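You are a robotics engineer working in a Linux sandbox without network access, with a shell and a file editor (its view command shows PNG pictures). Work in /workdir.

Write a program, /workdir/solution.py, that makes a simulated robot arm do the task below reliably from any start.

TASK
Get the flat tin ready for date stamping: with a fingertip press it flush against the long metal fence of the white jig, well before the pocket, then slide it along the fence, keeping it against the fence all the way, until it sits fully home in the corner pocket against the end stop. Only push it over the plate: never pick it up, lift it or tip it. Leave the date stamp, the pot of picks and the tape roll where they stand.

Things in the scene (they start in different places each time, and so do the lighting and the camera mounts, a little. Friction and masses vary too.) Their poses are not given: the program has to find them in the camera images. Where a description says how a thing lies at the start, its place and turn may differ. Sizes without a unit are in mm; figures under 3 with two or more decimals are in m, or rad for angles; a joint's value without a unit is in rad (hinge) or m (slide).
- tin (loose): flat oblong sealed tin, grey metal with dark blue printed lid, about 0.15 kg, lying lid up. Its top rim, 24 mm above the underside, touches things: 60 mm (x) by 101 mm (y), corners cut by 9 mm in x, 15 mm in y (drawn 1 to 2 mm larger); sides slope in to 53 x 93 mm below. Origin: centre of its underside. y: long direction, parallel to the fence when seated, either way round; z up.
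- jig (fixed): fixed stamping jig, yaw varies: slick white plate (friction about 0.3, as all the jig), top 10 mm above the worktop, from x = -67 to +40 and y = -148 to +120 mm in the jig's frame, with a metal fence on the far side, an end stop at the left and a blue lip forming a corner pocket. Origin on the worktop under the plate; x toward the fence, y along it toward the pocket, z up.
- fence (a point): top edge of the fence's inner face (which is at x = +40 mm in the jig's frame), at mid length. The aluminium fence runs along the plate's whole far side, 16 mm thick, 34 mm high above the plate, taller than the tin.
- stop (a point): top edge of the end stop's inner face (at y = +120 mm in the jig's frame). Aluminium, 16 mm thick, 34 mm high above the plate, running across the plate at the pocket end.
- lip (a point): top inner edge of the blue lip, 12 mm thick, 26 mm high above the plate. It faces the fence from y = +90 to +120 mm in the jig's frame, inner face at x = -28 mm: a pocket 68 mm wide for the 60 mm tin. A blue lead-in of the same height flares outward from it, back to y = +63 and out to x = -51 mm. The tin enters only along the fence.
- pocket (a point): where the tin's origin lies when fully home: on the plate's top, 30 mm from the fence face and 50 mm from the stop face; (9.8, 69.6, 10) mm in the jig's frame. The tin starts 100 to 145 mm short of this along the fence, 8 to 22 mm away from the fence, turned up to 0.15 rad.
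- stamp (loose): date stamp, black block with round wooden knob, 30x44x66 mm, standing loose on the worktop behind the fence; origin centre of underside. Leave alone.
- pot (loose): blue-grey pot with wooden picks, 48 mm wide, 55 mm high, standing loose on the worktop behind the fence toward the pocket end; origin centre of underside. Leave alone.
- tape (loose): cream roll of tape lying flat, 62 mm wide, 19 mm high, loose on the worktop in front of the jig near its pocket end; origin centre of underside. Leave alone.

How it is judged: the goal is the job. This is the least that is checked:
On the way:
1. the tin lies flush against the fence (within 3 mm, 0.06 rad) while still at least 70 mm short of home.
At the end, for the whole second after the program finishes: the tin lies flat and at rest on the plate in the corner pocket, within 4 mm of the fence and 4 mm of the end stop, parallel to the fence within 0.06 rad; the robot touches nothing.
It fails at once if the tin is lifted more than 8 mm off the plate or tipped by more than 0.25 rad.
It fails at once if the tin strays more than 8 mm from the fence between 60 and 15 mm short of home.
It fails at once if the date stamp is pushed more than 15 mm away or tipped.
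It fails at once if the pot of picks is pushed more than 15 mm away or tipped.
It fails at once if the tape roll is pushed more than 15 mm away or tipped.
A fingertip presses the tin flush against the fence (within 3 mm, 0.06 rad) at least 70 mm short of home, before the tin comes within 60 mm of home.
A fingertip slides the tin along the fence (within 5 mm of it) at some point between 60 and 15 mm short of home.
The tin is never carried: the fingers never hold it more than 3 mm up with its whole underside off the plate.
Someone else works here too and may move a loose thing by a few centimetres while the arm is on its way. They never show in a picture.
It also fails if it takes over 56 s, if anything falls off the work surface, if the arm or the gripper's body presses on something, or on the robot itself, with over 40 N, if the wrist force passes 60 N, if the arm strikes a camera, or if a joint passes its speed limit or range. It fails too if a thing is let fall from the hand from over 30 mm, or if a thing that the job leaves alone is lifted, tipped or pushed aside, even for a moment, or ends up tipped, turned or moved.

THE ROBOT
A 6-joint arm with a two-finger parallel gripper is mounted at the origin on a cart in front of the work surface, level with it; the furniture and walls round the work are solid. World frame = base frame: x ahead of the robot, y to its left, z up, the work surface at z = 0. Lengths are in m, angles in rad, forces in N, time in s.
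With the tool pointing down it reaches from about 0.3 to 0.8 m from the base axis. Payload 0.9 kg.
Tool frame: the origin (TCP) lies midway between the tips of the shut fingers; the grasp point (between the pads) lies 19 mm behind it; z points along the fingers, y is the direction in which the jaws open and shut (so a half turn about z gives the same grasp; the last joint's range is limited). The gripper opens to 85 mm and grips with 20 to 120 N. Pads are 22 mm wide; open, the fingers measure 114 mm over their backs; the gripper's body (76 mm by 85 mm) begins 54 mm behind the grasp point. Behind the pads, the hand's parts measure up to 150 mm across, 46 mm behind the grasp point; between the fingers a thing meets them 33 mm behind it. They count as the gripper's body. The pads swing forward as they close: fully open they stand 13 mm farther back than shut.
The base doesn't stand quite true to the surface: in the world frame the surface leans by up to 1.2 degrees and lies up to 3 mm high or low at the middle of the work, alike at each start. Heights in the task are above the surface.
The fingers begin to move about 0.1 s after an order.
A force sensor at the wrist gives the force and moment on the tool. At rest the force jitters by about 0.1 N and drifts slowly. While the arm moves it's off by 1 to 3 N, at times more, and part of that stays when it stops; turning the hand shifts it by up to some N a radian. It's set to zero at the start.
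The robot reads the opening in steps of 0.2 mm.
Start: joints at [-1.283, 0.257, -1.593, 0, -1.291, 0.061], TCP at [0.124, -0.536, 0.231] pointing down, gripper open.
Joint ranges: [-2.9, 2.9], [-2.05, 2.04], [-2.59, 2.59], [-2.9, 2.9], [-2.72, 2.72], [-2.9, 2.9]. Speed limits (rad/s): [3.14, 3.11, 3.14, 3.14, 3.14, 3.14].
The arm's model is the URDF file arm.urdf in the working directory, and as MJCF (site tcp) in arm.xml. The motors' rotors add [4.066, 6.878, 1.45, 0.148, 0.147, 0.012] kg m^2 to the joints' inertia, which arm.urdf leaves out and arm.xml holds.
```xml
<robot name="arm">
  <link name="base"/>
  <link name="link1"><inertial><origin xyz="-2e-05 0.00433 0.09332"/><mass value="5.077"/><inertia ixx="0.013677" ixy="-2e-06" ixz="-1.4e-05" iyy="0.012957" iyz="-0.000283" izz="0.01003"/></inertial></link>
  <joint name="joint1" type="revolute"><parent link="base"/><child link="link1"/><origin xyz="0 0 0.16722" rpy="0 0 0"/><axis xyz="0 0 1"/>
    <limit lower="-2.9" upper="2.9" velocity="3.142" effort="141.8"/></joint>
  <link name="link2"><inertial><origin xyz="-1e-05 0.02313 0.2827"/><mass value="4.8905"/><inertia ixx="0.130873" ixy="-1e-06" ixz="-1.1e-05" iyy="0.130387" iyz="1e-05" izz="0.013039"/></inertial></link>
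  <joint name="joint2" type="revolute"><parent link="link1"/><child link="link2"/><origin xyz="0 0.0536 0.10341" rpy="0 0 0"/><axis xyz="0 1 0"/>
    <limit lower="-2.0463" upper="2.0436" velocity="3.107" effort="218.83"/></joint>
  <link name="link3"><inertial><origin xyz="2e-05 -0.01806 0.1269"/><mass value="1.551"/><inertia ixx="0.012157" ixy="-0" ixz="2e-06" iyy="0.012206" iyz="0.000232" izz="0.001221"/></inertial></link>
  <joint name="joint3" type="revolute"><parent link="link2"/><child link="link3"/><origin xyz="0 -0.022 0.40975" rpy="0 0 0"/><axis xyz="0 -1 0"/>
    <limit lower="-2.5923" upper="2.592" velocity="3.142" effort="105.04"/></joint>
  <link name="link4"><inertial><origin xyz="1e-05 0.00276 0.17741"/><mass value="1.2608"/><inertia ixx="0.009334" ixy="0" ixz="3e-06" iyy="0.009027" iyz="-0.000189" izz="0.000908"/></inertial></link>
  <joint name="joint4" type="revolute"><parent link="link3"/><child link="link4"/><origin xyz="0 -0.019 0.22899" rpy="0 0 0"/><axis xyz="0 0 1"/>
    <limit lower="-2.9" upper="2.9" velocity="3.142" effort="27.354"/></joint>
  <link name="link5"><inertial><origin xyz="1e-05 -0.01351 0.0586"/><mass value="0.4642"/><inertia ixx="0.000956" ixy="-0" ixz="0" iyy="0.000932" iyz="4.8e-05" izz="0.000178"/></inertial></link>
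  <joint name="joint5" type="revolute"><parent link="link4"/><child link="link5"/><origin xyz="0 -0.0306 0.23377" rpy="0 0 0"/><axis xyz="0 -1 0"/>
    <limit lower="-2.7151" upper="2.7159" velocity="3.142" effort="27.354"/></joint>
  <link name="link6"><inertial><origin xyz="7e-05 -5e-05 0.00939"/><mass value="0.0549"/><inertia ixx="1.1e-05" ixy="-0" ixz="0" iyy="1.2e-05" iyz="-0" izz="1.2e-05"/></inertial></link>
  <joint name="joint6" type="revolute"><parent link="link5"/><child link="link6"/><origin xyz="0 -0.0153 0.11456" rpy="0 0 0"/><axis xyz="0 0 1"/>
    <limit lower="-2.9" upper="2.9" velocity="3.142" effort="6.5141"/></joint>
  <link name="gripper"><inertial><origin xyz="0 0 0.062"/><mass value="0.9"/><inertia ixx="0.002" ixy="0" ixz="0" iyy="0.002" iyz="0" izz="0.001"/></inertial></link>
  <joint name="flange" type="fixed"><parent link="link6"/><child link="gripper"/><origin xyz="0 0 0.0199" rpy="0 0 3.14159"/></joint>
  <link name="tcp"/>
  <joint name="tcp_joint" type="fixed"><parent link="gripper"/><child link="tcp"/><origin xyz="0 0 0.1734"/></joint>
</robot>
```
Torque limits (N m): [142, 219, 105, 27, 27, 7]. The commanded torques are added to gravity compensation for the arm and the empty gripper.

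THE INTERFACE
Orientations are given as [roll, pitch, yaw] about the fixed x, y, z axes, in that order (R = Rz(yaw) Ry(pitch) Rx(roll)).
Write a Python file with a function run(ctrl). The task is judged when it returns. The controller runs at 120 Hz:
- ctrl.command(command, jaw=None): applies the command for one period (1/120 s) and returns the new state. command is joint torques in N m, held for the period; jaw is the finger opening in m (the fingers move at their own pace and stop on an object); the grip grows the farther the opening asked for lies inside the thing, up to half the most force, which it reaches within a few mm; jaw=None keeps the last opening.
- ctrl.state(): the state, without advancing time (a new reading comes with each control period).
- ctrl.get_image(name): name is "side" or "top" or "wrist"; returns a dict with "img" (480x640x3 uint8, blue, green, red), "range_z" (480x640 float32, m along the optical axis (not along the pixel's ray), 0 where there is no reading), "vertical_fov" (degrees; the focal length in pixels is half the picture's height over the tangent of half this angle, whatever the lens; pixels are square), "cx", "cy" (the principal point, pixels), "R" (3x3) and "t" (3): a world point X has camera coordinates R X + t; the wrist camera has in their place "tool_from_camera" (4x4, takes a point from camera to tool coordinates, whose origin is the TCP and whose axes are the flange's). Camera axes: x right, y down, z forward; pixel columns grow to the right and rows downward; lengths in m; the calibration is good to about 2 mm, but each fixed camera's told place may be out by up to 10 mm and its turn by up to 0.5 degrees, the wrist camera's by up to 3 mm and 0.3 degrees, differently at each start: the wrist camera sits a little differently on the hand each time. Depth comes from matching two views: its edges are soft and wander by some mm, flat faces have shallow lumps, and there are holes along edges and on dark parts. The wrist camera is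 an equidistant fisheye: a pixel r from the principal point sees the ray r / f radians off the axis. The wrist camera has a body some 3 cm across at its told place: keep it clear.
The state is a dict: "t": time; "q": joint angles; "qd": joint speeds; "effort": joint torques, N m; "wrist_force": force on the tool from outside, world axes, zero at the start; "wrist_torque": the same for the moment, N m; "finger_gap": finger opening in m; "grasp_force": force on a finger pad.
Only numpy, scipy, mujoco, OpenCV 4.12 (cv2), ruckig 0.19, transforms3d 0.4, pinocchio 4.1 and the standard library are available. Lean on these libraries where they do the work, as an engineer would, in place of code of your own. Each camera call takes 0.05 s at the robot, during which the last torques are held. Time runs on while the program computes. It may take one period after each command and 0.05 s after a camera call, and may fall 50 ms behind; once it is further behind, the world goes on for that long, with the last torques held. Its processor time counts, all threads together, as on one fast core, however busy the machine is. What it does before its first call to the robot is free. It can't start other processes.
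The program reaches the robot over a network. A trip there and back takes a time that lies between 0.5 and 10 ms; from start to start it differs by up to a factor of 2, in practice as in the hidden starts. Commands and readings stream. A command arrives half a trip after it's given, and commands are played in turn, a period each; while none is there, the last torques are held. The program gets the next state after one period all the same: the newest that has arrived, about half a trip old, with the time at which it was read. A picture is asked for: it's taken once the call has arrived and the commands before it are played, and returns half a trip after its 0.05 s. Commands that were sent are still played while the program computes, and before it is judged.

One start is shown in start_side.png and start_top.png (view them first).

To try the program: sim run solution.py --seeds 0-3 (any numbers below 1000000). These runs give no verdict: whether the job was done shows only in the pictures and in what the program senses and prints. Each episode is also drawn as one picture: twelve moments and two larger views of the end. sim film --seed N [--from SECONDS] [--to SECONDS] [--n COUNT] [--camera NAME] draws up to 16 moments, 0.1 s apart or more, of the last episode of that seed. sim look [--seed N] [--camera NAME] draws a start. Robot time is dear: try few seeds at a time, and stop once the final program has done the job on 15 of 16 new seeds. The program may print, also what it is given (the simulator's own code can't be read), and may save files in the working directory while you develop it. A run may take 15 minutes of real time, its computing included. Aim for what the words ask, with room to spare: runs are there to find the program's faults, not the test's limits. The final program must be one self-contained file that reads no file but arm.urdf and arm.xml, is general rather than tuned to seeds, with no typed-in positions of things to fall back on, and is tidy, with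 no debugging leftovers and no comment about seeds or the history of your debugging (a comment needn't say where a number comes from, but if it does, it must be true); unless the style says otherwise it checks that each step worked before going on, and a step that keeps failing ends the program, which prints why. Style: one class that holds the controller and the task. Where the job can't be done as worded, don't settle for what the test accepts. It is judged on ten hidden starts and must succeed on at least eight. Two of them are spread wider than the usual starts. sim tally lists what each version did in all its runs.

View /workdir/start_side.png

View /workdir/start_top.png

```bash
cd /workdir; ls -la; cat arm.xml; sim --help; nproc
```

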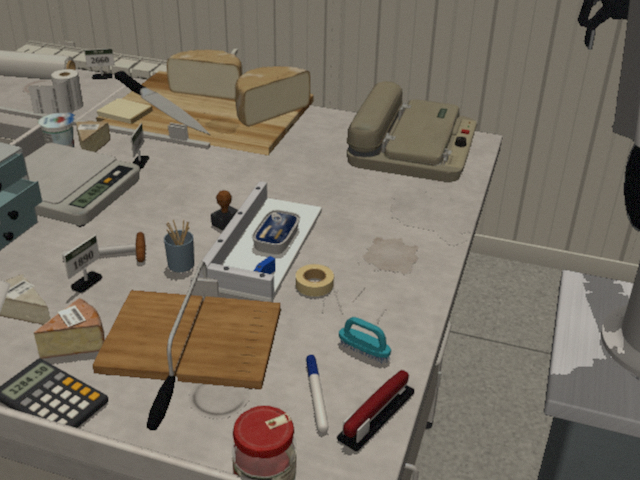

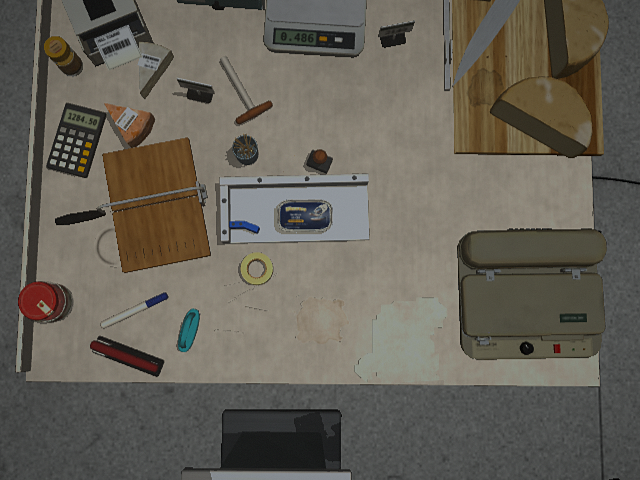

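```text
total 920
drwxr-xr-x  3 agent agent   4096 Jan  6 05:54 .
drwxr-xr-x 23 root  root    4096 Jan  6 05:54 ..
-rw-r--r--  1 agent agent   3042 Jan  1  1970 arm.urdf
-rw-r--r--  1 agent agent   2078 Jan  1  1970 arm.xml
drwxr-xr-x  2 agent agent   4096 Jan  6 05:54 pics
-rw-r--r--  1 agent agent 477858 Jan  1  1970 start_side.png
-rw-r--r--  1 agent agent 439514 Jan  1  1970 start_top.png
<mujoco model="arm">
  <compiler angle="radian" eulerseq="XYZ"/>
  <worldbody>
    <body name="link1" pos="0 0 0.16722" euler="0 0 0">
      <joint name="joint1" axis="0 0 1" range="-2.9 2.9" armature="4.07"/>
      <inertial pos="-2e-05 0.00433 0.09332" mass="5.077" fullinertia="0.013677 0.012957 0.01003 -2e-06 -1.4e-05 -0.000283"/>
      <body name="link2" pos="0 0.0536 0.10341" euler="0 0 0">
        <joint name="joint2" axis="0 1 0" range="-2.0463 2.0436" armature="6.88"/>
        <inertial pos="-1e-05 0.02313 0.2827" mass="4.8905" fullinertia="0.130873 0.130387 0.013039 -1e-06 -1.1e-05 1e-05"/>
        <body name="link3" pos="0 -0.022 0.40975" euler="0 0 0">
          <joint name="joint3" axis="0 -1 0" range="-2.5923 2.592" armature="1.45"/>
          <inertial pos="2e-05 -0.01806 0.1269" mass="1.551" fullinertia="0.012157 0.012206 0.001221 -0 2e-06 0.000232"/>
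          <body name="link4" pos="0 -0.019 0.22899" euler="0 0 0">
            <joint name="joint4" axis="0 0 1" range="-2.9 2.9" armature="0.148"/>
            <inertial pos="1e-05 0.00276 0.17741" mass="1.2608" fullinertia="0.009334 0.009027 0.000908 0 3e-06 -0.000189"/>
            <body name="link5" pos="0 -0.0306 0.23377" euler="0 0 0">
              <joint name="joint5" axis="0 -1 0" range="-2.7151 2.7159" armature="0.147"/>
              <inertial pos="1e-05 -0.01351 0.0586" mass="0.4642" fullinertia="0.000956 0.000932 0.000178 -0 0 4.8e-05"/>
              <body name="link6" pos="0 -0.0153 0.11456" euler="0 0 0">
                <joint name="joint6" axis="0 0 1" range="-2.9 2.9" armature="0.0121"/>
                <inertial pos="7e-05 -5e-05 0.00939" mass="0.0549" fullinertia="1.1e-05 1.2e-05 1.2e-05 -0 0 -0"/>
                <body name="gripper" pos="0 0 0.0199" euler="0 0 3.14159">
                  <inertial pos="0 0 0.062" mass="0.9" diaginertia="0.002 0.002 0.001"/>
                  <site name="tcp" pos="0 0 0.1734"/>
                </body>
              </body>
            </body>
          </body>
        </body>
      </body>
    </body>
  </worldbody>
</mujoco>usage: sim [-h] {run,look,film,tally} ...

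positional arguments:
  {run,look,film,tally}

options:
  -h, --help            show this help message and exit
4
```

```bash
cd /workdir; sim run --help; sim look --help; sim film --help; mkdir -p dev; cat > dev/cap.py <<'E'
import numpy as np, pickle, time
def run(ctrl):
    d={n:ctrl.get_image(n) for n in ("side","top","wrist")}
    d['s']=ctrl.state()
    print(d['s'])
    for n in ("side","top","wrist"):
        print(n,{k:v for k,v in d[n].items() if k not in('img','range_z')})
    import os
    i=0
    while os.path.exists(f'dev/cap{i}.pkl'): i+=1
    pickle.dump(d,open(f'dev/cap{i}.pkl','wb'))
E
sim run dev/cap.py --seeds 0; ls dev pics
```

```text
usage: sim run [-h] [--seeds SEEDS] [--film] program

positional arguments:
  program

options:
  -h, --help     show this help message and exit
  --seeds SEEDS
  --film
usage: sim look [-h] [--seed SEED] [--camera CAMERA]

options:
  -h, --help       show this help message and exit
  --seed SEED
  --camera CAMERA
usage: sim film [-h] [--seed SEED] [--from START] [--to STOP] [--n N]
                [--camera CAMERA]

options:
  -h, --help       show this help message and exit
  --seed SEED
  --from START
  --to STOP
  --n N
  --camera CAMERA
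seed 0: ran (1.83 s, 0.38 s of it while the program computed)
  peaks (forces smoothed over 0.04 s; joint_speed as a share of its limit): {'wrist_N': 0.02, 'joint_speed': 0.0}
  printed:
    {'t': 0.5333, 'q': array([-1.28338827e+00,  2.57648071e-01, -1.59395890e+00,  7.25053118e-05,
           -1.29110234e+00,  6.05995396e-02]), 'qd': array([ 0.00184405, -0.00133624, -0.00143516, -0.000689  , -0.00100847,
           -0.00055922]), 'effort': array([-4.11748014e-01, -2.04804716e+01,  1.29055891e+01, -6.26206392e-01,
            7.20682391e-03, -1.91236967e-03]), 'wrist_force': array([-0.10839303,  0.19998545,  0.09340903]), 'wrist_torque': array([-0.00497202,  0.00519057, -0.00481071]), 'grasp_force': 0.0, 'finger_gap': 0.08543200000000001}
    side {'vertical_fov': 34.31958285295299, 'cx': 317.02598765487085, 'cy': 225.01818818542728, 'R': array([[-0.95325405, -0.30078491, -0.02889892],
           [-0.13857037,  0.52013216, -0.84276971],
           [ 0.26852367, -0.79936911, -0.53749796]]), 't': array([0.50149689, 0.16461931, 1.14201603])}
    top {'vertical_fov': 37.7381280941491, 'cx': 315.43253161973746, 'cy': 246.76197740468777, 'R': array([[-1.16483639e-04, -9.99947350e-01, -1.02607607e-02],
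           [-9.91705730e-01,  1.43431784e-03, -1.28521157e-01],
           [ 1.28529108e-01,  1.01606845e-02, -9.91653684e-01]]), 't': array([-0.05782006,  0.57636341,  1.3004872 ])}
    wrist {'vertical_fov': 59.98058283164086, 'cx': 323.5505963083504, 'cy': 239.12934837403844, 'tool_from_camera': array([[ 4.05040436e-04, -9.50490879e-01, -3.10752193e-01,
             7.82440918e-02],
           [ 9.99999626e-01,  1.47666310e-04,  8.51755225e-04,
             7.21593331e-03],
           [-7.63697943e-04, -3.10752421e-01,  9.50490583e-01,
            -1.43838923e-01],
           [ 0.00000000e+00,  0.00000000e+00,  0.00000000e+00,
             1.00000000e+00]])}
1 run
dev:
cap.py
cap0.pkl

pics:
```

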